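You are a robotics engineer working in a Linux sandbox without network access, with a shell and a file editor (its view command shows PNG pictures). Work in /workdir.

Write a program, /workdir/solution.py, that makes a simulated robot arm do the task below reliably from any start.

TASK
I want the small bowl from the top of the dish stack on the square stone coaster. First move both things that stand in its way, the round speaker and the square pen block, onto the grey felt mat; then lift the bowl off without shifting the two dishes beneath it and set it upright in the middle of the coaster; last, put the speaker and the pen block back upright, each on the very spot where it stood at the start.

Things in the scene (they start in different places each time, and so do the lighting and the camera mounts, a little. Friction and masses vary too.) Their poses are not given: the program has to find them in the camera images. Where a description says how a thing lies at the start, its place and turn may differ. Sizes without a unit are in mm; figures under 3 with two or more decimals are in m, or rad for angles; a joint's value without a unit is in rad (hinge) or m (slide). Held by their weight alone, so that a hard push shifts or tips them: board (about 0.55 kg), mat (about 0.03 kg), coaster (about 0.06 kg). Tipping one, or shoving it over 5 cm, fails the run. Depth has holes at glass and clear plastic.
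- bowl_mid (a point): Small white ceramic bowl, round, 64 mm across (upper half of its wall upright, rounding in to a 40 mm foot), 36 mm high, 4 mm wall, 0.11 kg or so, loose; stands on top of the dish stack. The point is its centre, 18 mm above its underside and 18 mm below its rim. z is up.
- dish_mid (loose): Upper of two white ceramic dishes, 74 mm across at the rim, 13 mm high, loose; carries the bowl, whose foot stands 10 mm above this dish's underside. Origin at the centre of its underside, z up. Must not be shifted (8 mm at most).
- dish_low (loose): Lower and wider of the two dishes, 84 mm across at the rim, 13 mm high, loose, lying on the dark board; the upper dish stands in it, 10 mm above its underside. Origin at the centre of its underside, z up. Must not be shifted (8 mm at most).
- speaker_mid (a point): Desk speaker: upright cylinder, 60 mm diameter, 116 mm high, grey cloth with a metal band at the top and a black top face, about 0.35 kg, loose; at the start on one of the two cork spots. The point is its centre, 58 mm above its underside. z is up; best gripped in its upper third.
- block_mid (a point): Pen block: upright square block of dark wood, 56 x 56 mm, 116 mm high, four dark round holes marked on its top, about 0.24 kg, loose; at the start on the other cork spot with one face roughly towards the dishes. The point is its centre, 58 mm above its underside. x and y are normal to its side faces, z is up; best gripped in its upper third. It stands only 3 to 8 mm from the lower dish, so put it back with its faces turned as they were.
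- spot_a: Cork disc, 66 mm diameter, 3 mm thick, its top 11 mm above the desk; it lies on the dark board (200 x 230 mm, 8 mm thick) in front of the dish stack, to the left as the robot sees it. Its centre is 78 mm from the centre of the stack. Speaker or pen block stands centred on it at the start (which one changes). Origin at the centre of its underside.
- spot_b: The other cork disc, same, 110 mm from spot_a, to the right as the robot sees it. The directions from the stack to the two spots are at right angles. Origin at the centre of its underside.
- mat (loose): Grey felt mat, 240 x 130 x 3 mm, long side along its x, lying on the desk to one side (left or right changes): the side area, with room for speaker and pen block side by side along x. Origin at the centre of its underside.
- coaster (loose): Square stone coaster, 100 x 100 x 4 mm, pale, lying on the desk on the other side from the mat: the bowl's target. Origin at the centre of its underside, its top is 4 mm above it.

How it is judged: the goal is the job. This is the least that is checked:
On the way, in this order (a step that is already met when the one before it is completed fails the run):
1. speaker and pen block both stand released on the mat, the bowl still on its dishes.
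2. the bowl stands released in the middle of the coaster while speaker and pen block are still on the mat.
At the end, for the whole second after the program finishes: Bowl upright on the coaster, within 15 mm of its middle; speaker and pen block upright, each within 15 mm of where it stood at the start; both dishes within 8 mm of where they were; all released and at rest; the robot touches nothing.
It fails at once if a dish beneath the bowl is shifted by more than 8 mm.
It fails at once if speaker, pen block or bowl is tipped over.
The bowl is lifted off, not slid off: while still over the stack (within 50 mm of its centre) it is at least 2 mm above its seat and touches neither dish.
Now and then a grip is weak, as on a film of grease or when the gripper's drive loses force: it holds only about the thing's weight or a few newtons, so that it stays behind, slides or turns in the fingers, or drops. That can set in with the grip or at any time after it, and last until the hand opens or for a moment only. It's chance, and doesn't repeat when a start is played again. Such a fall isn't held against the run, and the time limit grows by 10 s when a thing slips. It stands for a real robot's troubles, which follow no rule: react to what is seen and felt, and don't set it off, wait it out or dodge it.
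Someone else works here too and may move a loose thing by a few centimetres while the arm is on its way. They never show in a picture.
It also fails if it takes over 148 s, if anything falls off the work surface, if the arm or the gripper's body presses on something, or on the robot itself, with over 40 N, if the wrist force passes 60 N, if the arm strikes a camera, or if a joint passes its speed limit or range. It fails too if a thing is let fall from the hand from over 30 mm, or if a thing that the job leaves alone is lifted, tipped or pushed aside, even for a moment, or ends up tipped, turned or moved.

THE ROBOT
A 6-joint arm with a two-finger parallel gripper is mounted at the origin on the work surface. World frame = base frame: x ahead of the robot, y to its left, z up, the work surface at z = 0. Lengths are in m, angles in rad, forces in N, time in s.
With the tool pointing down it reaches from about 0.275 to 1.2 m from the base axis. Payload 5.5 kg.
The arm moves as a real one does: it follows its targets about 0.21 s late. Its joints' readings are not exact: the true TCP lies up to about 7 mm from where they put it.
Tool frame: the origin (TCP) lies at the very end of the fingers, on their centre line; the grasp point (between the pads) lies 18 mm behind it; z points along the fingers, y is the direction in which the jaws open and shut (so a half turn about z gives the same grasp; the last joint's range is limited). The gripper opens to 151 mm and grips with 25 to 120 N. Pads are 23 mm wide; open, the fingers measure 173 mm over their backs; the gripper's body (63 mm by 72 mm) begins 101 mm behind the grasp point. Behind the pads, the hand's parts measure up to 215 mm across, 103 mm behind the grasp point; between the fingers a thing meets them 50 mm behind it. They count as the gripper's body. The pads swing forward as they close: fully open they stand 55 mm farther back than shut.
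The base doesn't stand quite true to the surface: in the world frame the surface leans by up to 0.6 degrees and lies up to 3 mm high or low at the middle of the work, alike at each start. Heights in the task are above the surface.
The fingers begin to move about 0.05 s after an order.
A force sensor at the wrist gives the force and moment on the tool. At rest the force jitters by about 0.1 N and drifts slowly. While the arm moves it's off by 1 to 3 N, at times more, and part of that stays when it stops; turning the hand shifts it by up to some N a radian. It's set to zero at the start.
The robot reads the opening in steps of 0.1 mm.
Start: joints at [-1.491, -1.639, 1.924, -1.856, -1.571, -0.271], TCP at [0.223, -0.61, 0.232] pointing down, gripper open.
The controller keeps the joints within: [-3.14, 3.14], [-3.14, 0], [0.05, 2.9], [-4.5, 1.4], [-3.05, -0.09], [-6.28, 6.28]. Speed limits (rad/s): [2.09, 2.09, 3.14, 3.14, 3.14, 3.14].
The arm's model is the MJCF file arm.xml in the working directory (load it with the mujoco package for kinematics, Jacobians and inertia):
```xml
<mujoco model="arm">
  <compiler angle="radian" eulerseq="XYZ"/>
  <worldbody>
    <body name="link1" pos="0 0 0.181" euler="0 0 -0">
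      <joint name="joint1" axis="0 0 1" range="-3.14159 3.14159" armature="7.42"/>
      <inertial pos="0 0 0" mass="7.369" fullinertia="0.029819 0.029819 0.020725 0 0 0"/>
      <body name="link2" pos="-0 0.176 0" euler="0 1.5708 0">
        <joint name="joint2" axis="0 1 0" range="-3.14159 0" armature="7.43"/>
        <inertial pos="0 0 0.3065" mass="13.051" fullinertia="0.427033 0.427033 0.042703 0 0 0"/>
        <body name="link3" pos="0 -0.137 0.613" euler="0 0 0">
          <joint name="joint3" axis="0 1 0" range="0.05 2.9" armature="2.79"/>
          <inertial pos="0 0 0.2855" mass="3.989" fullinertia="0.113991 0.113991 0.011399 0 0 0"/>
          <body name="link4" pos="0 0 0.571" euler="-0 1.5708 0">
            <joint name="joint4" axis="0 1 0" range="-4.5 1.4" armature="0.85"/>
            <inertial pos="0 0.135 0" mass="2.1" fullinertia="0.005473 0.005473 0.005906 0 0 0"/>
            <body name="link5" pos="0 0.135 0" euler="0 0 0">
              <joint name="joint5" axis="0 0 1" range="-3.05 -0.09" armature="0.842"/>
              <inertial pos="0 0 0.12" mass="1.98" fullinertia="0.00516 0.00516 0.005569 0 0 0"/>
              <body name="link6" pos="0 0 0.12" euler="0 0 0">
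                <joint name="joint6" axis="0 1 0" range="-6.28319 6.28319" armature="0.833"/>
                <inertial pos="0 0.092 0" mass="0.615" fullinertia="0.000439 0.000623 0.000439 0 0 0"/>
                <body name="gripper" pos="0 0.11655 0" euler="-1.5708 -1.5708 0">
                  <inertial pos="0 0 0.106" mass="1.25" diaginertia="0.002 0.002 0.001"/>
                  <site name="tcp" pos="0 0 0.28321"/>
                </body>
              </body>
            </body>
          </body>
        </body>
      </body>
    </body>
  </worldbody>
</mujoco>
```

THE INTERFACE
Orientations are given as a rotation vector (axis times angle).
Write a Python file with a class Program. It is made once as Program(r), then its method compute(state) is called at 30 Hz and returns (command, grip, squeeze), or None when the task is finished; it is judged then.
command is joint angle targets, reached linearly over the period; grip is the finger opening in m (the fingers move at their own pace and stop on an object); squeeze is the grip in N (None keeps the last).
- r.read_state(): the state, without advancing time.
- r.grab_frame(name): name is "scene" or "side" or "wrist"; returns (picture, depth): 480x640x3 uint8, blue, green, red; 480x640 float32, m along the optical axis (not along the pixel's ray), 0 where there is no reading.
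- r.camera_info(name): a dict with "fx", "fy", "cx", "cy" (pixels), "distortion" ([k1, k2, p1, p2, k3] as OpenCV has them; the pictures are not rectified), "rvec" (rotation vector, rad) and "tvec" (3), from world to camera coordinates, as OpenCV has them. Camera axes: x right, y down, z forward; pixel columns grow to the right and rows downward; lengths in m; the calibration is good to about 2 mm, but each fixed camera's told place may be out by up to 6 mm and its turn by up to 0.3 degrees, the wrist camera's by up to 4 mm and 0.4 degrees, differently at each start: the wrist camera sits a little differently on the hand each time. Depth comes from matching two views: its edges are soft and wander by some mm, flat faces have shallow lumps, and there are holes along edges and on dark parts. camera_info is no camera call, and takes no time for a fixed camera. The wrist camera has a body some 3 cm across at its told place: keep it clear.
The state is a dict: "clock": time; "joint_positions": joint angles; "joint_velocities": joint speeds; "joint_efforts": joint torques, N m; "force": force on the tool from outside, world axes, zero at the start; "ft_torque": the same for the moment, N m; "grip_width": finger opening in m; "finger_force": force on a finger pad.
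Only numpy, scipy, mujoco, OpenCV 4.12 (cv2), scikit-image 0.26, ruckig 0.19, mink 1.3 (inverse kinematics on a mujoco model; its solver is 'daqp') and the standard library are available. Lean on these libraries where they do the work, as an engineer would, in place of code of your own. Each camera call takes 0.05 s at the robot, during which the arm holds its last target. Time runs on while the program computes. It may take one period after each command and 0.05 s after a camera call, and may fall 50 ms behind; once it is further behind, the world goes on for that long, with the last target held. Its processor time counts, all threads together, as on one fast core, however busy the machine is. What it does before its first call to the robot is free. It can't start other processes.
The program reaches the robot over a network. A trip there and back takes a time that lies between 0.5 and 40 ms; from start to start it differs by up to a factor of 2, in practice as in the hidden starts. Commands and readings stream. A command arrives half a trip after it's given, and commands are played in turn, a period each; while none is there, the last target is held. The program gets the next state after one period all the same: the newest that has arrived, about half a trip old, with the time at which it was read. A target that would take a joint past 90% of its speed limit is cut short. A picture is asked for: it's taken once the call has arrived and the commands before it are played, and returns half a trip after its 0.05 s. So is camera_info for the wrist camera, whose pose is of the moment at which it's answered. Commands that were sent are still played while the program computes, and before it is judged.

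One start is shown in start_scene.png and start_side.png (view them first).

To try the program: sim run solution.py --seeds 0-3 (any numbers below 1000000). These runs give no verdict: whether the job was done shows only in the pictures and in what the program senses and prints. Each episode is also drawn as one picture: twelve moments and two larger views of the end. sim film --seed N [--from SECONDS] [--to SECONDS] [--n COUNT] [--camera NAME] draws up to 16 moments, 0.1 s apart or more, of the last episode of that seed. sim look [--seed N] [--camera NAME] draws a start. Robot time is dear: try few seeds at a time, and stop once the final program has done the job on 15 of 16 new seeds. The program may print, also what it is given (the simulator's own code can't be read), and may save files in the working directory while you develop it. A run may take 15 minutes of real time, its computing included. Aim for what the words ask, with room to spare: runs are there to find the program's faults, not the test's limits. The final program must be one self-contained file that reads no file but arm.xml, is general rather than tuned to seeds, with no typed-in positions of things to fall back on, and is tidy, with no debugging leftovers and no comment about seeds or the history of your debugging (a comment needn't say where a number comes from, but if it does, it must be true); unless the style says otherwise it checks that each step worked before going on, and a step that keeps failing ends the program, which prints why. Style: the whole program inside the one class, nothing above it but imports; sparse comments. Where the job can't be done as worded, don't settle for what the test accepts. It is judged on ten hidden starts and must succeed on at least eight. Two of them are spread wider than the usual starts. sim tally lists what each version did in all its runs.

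View /workdir/start_scene.png

View /workdir/start_side.png

```bash
cd /workdir; ls -la; sim --help; sim run --help; sim look --help; sim film --help; nproc; python -V
```

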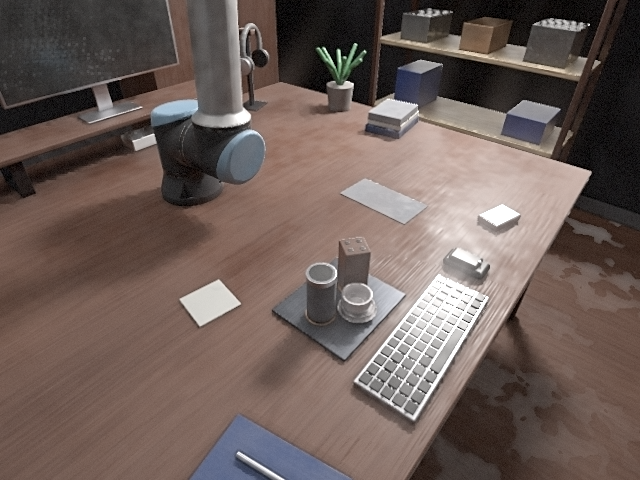

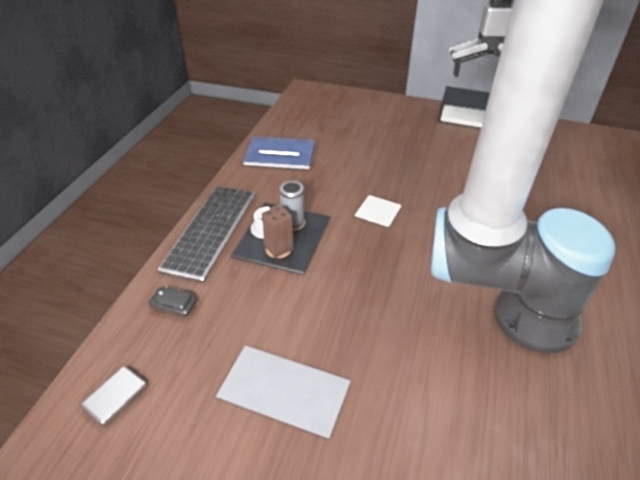

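```text
total 840
drwxr-xr-x  3 agent agent   4096 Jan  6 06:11 .
drwxr-xr-x 23 root  root    4096 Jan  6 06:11 ..
-rw-r--r--  1 agent agent   1917 Jan  1  1970 arm.xml
drwxr-xr-x  2 agent agent   4096 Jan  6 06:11 pics
-rw-r--r--  1 agent agent 471334 Jan  1  1970 start_scene.png
-rw-r--r--  1 agent agent 366747 Jan  1  1970 start_side.png
usage: sim [-h] {run,look,film,tally} ...

positional arguments:
  {run,look,film,tally}

options:
  -h, --help            show this help message and exit
usage: sim run [-h] [--seeds SEEDS] [--film] program

positional arguments:
  program

options:
  -h, --help     show this help message and exit
  --seeds SEEDS
  --film
usage: sim look [-h] [--seed SEED] [--camera CAMERA]

options:
  -h, --help       show this help message and exit
  --seed SEED
  --camera CAMERA
usage: sim film [-h] [--seed SEED] [--from START] [--to STOP] [--n N]
                [--camera CAMERA]

options:
  -h, --help       show this help message and exit
  --seed SEED
  --from START
  --to STOP
  --n N
  --camera CAMERA
4
Python 3.13.15
```

```bash
cd /workdir; for s in 1 2 3; do sim look --seed $s; done; sim look --seed 1 --camera wrist; ls pics; sim tally
```

```text
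picture: /workdir/pics/look_1.png
picture: /workdir/pics/look_2.png
picture: /workdir/pics/look_3.png
picture: /workdir/pics/look_4.png
look_1.png
look_2.png
look_3.png
look_4.png
no runs yet
```

View /workdir/pics/look_1.png

View /workdir/pics/look_2.png

View /workdir/pics/look_3.png

View /workdir/pics/look_4.png

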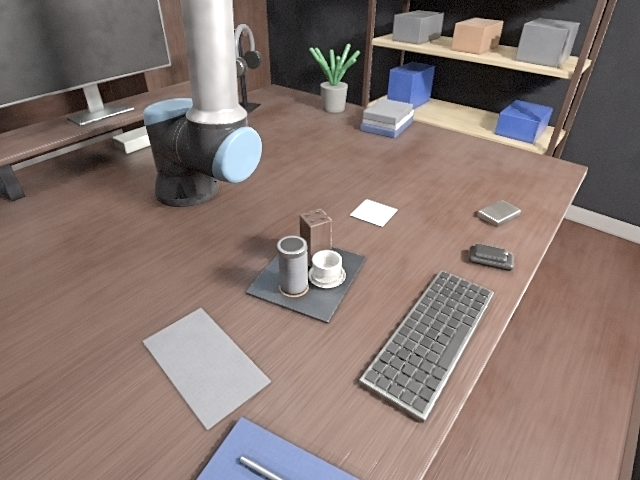

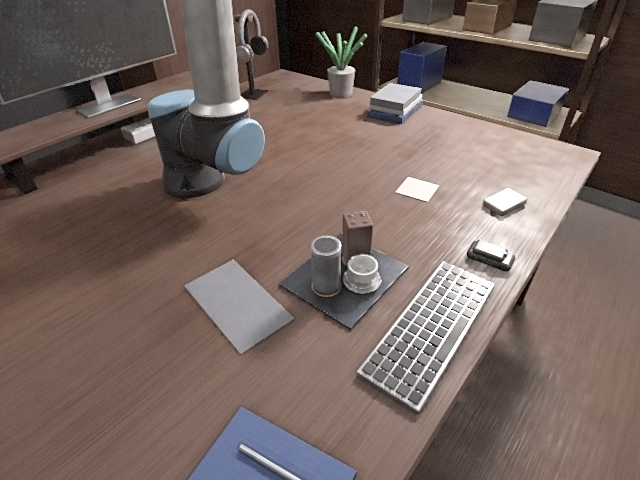

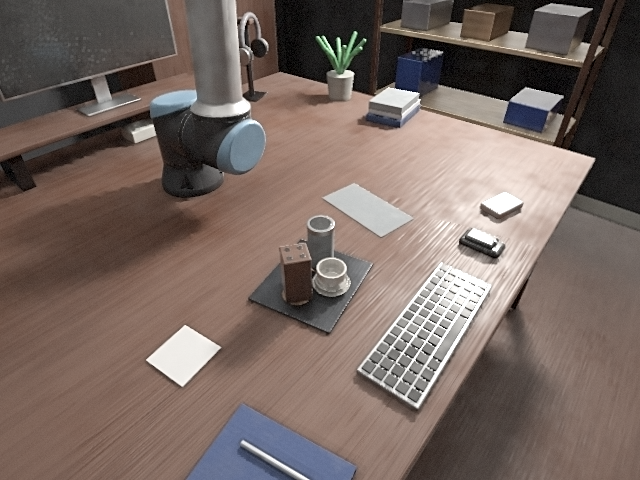

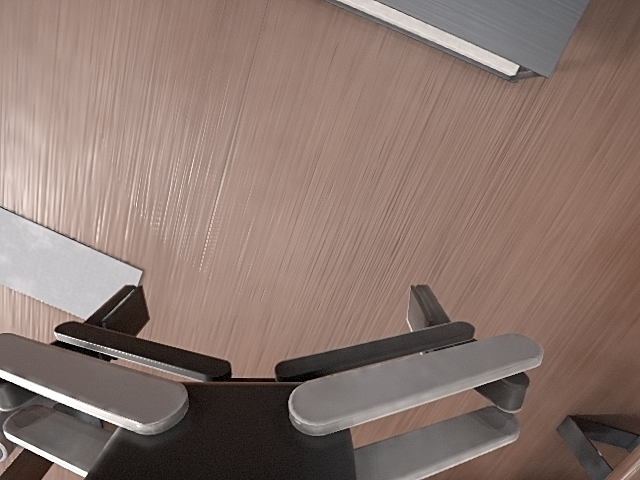

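```bash
cd /workdir; mkdir -p dev data; cat > dev/probe0.py <<'E'
import numpy as np, pickle, time
class Program:
    def __init__(s,r):
        s.r=r
    def compute(s,st):
        d={'st':st}
        for n in ('scene','side','wrist'):
            d[n]=(s.r.grab_frame(n),s.r.camera_info(n))
            print(n,d[n][1], s.r.read_state()['clock'])
        print(st)
        pickle.dump(d,open('/workdir/data/p0_%d.pkl'%time.time_ns(),'wb'))
        return None
E
time sim run dev/probe0.py --seeds 0-1; ls data
```

```text
seed 0: ran (1.5 s)
  peaks (forces smoothed over 0.04 s; joint_speed as a share of its limit): {'wrist_N': 0.03, 'joint_speed': 0.0}
  printed:
    scene {'fx': 399.46376808999224, 'fy': 399.46376808999224, 'cx': 319.18489098746824, 'cy': 234.32029299023398, 'distortion': array([-0.04798428,  0.        ,  0.        ,  0.        ,  0.        ]), 'rvec': array([ 2.13685029,  0.77477541, -0.36658885]), 'tvec': array([-0.39860196, -0.15547945,  1.24018122])} 0.0583
    side {'fx': 487.7522198058588, 'fy': 487.7522198058588, 'cx': 313.0537929214231, 'cy': 241.15002796542544, 'distortion': array([-0.04910896,  0.        ,  0.        ,  0.        ,  0.        ]), 'rvec': array([ 0.45861945, -2.74978756,  1.17991012]), 'tvec': array([0.49551848, 0.17294402, 1.10784998])} 0.125
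    wrist {'fx': 336.5894121085444, 'fy': 336.5894121085444, 'cx': 320.6183259124882, 'cy': 243.4343524906818, 'distortion': array([-0.03157761,  0.        ,  0.        ,  0.        ,  0.        ]), 'rvec': array([-0.52721348,  2.97871073,  0.56191483]), 'tvec': array([-0.02277992,  0.53411466,  0.69628121])} 0.2
    {'clock': 0.0, 'joint_positions': array([-1.49102585, -1.63871419,  1.92424929, -1.85628996, -1.57079849,
           -0.27106712]), 'joint_velocities': array([ 0.00118641, -0.00048289, -0.00201669, -0.00118044, -0.00170488,
           -0.00027427]), 'joint_efforts': array([-1.19289446e-01, -4.04460846e+01, -4.71370057e+01, -4.52782984e+00,
            1.22568158e-02,  7.16106172e-03]), 'force': array([0., 0., 0.]), 'ft_torque': array([-6.62846214e-05, -9.32645800e-04,  5.64167144e-04]), 'finger_force': 0.0, 'grip_width': 0.1508}
seed 1: ran (1.47 s)
  peaks (forces smoothed over 0.04 s; joint_speed as a share of its limit): {'wrist_N': 0.03, 'joint_speed': 0.0}
  printed:
    scene {'fx': 399.46376808999224, 'fy': 399.46376808999224, 'cx': 319.18489098746824, 'cy': 234.32029299023398, 'distortion': array([-0.04798428,  0.        ,  0.        ,  0.        ,  0.        ]), 'rvec': array([ 2.09880927,  0.74379838, -0.36410889]), 'tvec': array([-0.40989838, -0.14000828,  1.23059926])} 0.0583
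    side {'fx': 487.7522198058588, 'fy': 487.7522198058588, 'cx': 313.0537929214231, 'cy': 241.15002796542544, 'distortion': array([-0.04910896,  0.        ,  0.        ,  0.        ,  0.        ]), 'rvec': array([ 0.39418058, -2.75229167,  1.16249338]), 'tvec': array([0.50307778, 0.14406191, 1.13038317])} 0.1167
    wrist {'fx': 336.5894121085444, 'fy': 336.5894121085444, 'cx': 320.6183259124882, 'cy': 243.4343524906818, 'distortion': array([-0.03157761,  0.        ,  0.        ,  0.        ,  0.        ]), 'rvec': array([-0.52721369,  2.97871072,  0.56191443]), 'tvec': array([-0.02277494,  0.53411535,  0.69628118])} 0.175
    {'clock': 0.0, 'joint_positions': array([-1.49099456, -1.63868552,  1.92420565, -1.8563211 , -1.57078965,
           -0.27098436]), 'joint_velocities': array([-0.00032648,  0.0005836 , -0.00169401, -0.00036096,  0.00250503,
            0.00163465]), 'joint_efforts': array([-1.15381970e-01, -4.04697131e+01, -4.71280875e+01, -4.52515389e+00,
            3.21684444e-02,  1.67333095e-02]), 'force': array([0., 0., 0.]), 'ft_torque': array([0.0108099 , 0.00720618, 0.00407329]), 'finger_force': 0.0, 'grip_width': 0.1508}
2 run
p0_1799215935746657357.pkl
p0_1799215937153487218.pkl

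real	0m6.753s
user	0m0.052s
sys	0m0.020s
```

```bash
cd /workdir; cat > dev/common.py <<'E'
import numpy as np, cv2, pickle, glob, mujoco
np.set_printoptions(precision=4,suppress=True,linewidth=160)
def pose(i):
    R=cv2.Rodrigues(np.array(i['rvec']))[0]; return R.T,-R.T@i['tvec']
def KD(i): return np.array([[i['fx'],0,i['cx']],[0,i['fy'],i['cy']],[0,0,1]]),np.array(i['distortion'])
def cloud(dep,i):
    K,D=KD(i); u,v=np.meshgrid(np.arange(640.),np.arange(480.))
    n=cv2.undistortPoints(np.stack([u,v],-1).reshape(-1,1,2),K,D).reshape(480,640,2)
    r=np.dstack([n,np.ones((480,640))]); R,p=pose(i)
    P=(r*dep[...,None])@R.T+p; P[dep==0]=np.nan
    return P
m=mujoco.MjModel.from_xml_path('/workdir/arm.xml'); d_=mujoco.MjData(m)
def fk(q):
    d_.qpos[:]=q; mujoco.mj_kinematics(m,d_); return d_.site_xmat[0].reshape(3,3).copy(),d_.site_xpos[0].copy()
def ortho(img,i,z=0,x0=0.1,x1=1.1,y0=-.7,y1=.7,res=.002):
    X,Y=np.meshgrid(np.arange(x1,x0,-res),np.arange(y1,y0,-res),indexing='ij')
    K,D=KD(i); uv=cv2.projectPoints(np.stack([X,Y,X*0+z],-1).reshape(-1,3),i['rvec'],i['tvec'],K,D)[0].reshape(*X.shape,2).astype('f4')
    return cv2.remap(img,uv,None,cv2.INTER_LINEAR)
def cmap(z,a,b):
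    im=cv2.applyColorMap((np.clip((np.nan_to_num(z)-a)/(b-a),0,1)*255).astype('u1'),cv2.COLORMAP_TURBO); im[np.isnan(z)]=0; return im
E
cat > dev/v0.py <<'E'
from common import *
d=pickle.load(open(sorted(glob.glob('/workdir/data/p0*'))[0],'rb'))
R,p=fk(d['st']['joint_positions']);print(R,p)
rows=[]
for n in ('scene','side','wrist'):
    (im,dep),i=d[n]; Rc,pc=pose(i); print(n,pc)
    P=cloud(dep,i)
    rows.append(np.hstack([im,cmap(P[...,2],-.015,.015),cmap(P[...,2],0,.14)]))
print(R.T@Rc,R.T@(pc-p))
cv2.imwrite('/workdir/pics/a.png',np.vstack(rows))
cv2.imwrite('/workdir/pics/b.png',np.vstack([ortho(d[n][0][0],d[n][1]) for n in ('scene','side')]))
E
cd dev; python v0.py
```

View /workdir/pics/a.png

View /workdir/pics/b.png

```text
[[ 0.3436 -0.9391  0.    ]
 [-0.9391 -0.3436  0.    ]
 [-0.     -0.     -1.    ]] [ 0.2234 -0.6104  0.232 ]
scene [ 0.9881 -0.5865  0.6178]
side [0.2636 0.8223 0.8977]
wrist [ 0.2365 -0.7132  0.4538]
[[-0.0004 -0.9313 -0.3644]
 [ 1.     -0.0004  0.0001]
 [-0.0002 -0.3644  0.9313]] [ 0.1011  0.023  -0.2218]
```

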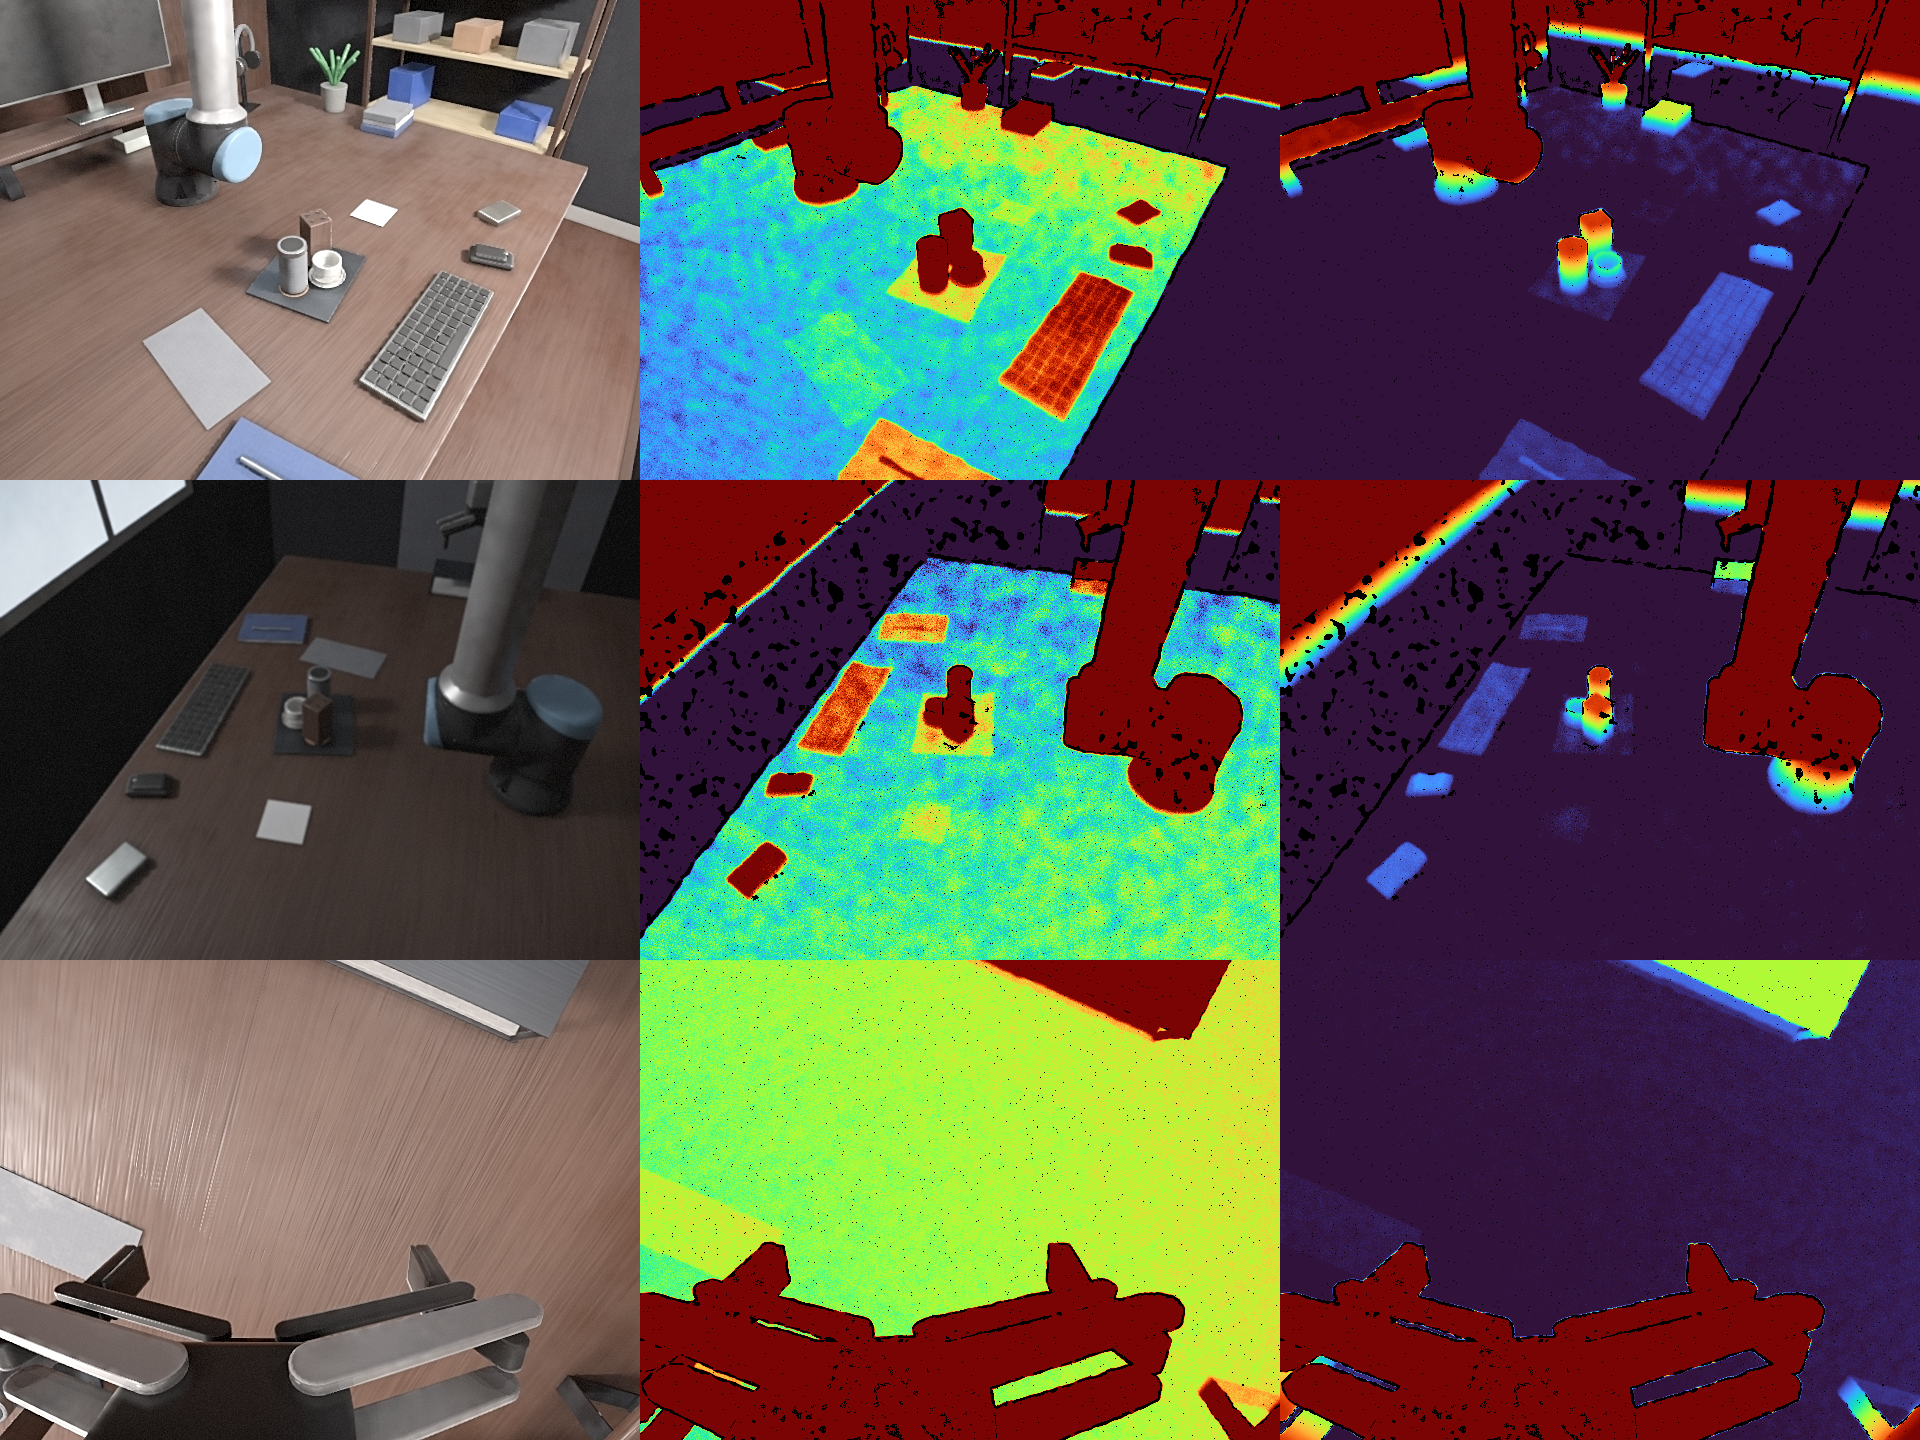

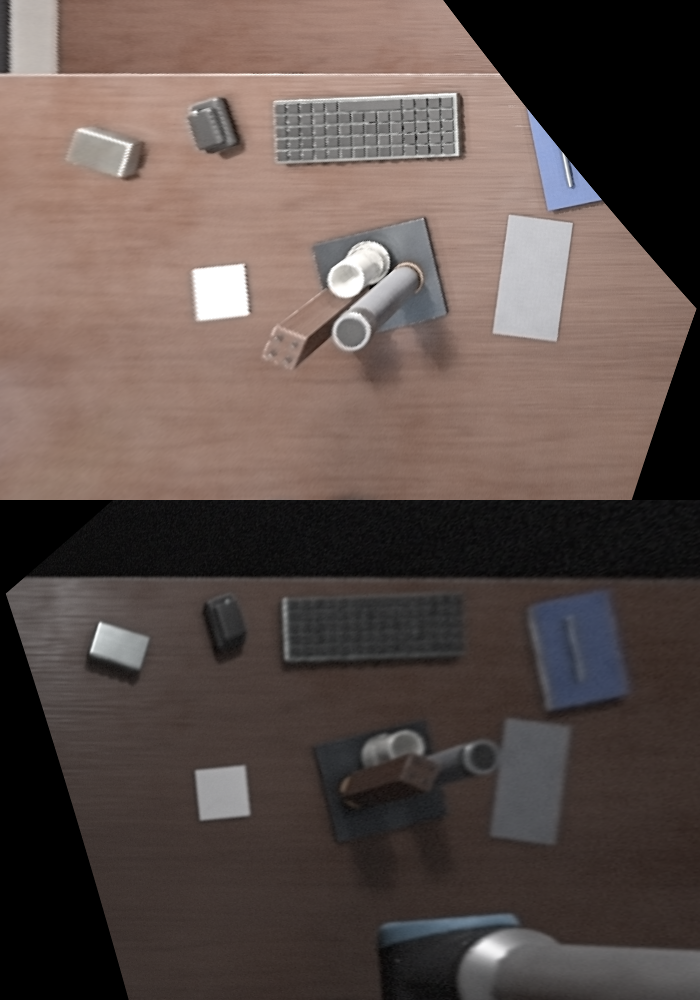

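```bash
cd /workdir; cat > dev/probe1.py <<'E'
import numpy as np, pickle, time, mujoco, mink
class Program:
    def __init__(s,r):
        s.r=r; s.m=mujoco.MjModel.from_xml_path('arm.xml'); s.c=mink.Configuration(s.m)
        s.t=mink.FrameTask('tcp','site',1,1); s.g=None; s.log=[]; s.fr=[]; s.w=.15
    def ik(s,p):
        c,n=np.cos(p[3]),np.sin(p[3]); R=np.array([[c,n,0],[n,-c,0],[0,0,-1]])
        s.t.set_target(mink.SE3.from_rotation_and_translation(mink.SO3.from_matrix(R),p[:3]))
        for _ in range(2): s.c.integrate_inplace(mink.solve_ik(s.c,[s.t],1.,'daqp',1e-9,limits=[]),1.)
        return s.c.q.copy()
    def go(s,p,T):
        a=s.p;p=np.array(p,float);n=int(T*30)
        for k in range(1,n+1):
            u=k/n;u=u**3*(10-15*u+6*u*u); s.p=a+(p-a)*u; yield
        for k in range(18): yield
    def snap(s,tag):
        s.fr.append((tag,s.r.grab_frame('wrist'),s.r.camera_info('wrist'),s.st))
    def run(s):
        s.fix={n:(s.r.grab_frame(n),s.r.camera_info(n)) for n in('scene','side')}
        s.snap('start')
        yield from s.go([.52,0,.30,0],2.5); s.snap('hi')
        for w in (.09,.06,0.0,.09):
            s.w=w
            for k in range(36): yield
            s.snap('w')
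        for y in (-1.57,1.57):
            yield from s.go([.52,0,.30,y],2.2); s.snap('yaw')
        yield from s.go([.52,0,.17,0],1.5); s.snap('lo')
        yield from s.go([.52,.3,.17,0],2.5); s.snap('l')
        yield from s.go([.52,-.3,.17,0],3); s.snap('r')
    def compute(s,st):
        s.st=st
        if s.g is None:
            s.c.update(st['joint_positions']); T=s.c.get_transform_frame_to_world('tcp','site').as_matrix()
            s.p=np.r_[T[:3,3],np.arctan2(T[1,0],T[0,0])]; s.g=s.run()
        try: next(s.g)
        except StopIteration:
            pickle.dump((s.fix,s.fr,s.log),open('/workdir/data/p1_%d.pkl'%time.time_ns(),'wb')); return None
        q=s.ik(s.p); s.log.append((st,s.p.copy(),s.w))
        return q,s.w,40
E
time sim run dev/probe1.py --seeds 2-3; cat > dev/v1.py <<'E'
from common import *
import sys
for k,f in enumerate(sorted(glob.glob('/workdir/data/p1*'))):
    fix,fr,log=pickle.load(open(f,'rb'))
    ims=[x[1][0] for x in fr[1:]]+[fix['scene'][0][0],fix['side'][0][0]]
    cv2.imwrite('/workdir/pics/a%d.png'%k,np.vstack([np.hstack(ims[i:i+3]) for i in (0,3,6,9)]))
    ims=[cmap(cloud(x[1][1],x[2])[...,2],-.01,.14 if j<8 else .02) for j,x in enumerate(fr[1:])]; ims+=ims[:2]
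    cv2.imwrite('/workdir/pics/b%d.png'%k,np.vstack([np.hstack(ims[i:i+3]) for i in (0,3,6,9)]))
E
cd dev; python v1.py; python -c "import matplotlib"
```

View /workdir/pics/a0.png

View /workdir/pics/b0.png

```text
seed 2: ran (24.45 s)
  peaks (forces smoothed over 0.04 s; joint_speed as a share of its limit): {'wrist_N': 1.13, 'joint_speed': 0.83}; upsets: ['mat was moved 19 mm at 21.6 s']
seed 3: ran (24.54 s)
  peaks (forces smoothed over 0.04 s; joint_speed as a share of its limit): {'wrist_N': 1.14, 'joint_speed': 0.83}; upsets: ['mat was moved 25 mm at 15.4 s']
seed 2 drawn, picture: /workdir/pics/film_4_2.png
seed 3 drawn, picture: /workdir/pics/film_4_3.png
2 run

real	0m55.847s
user	0m0.059s
sys	0m0.015s
Traceback (most recent call last):
  File "<string>", line 1, in <module>
    import matplotlib
ModuleNotFoundError: No module named 'matplotlib'
```

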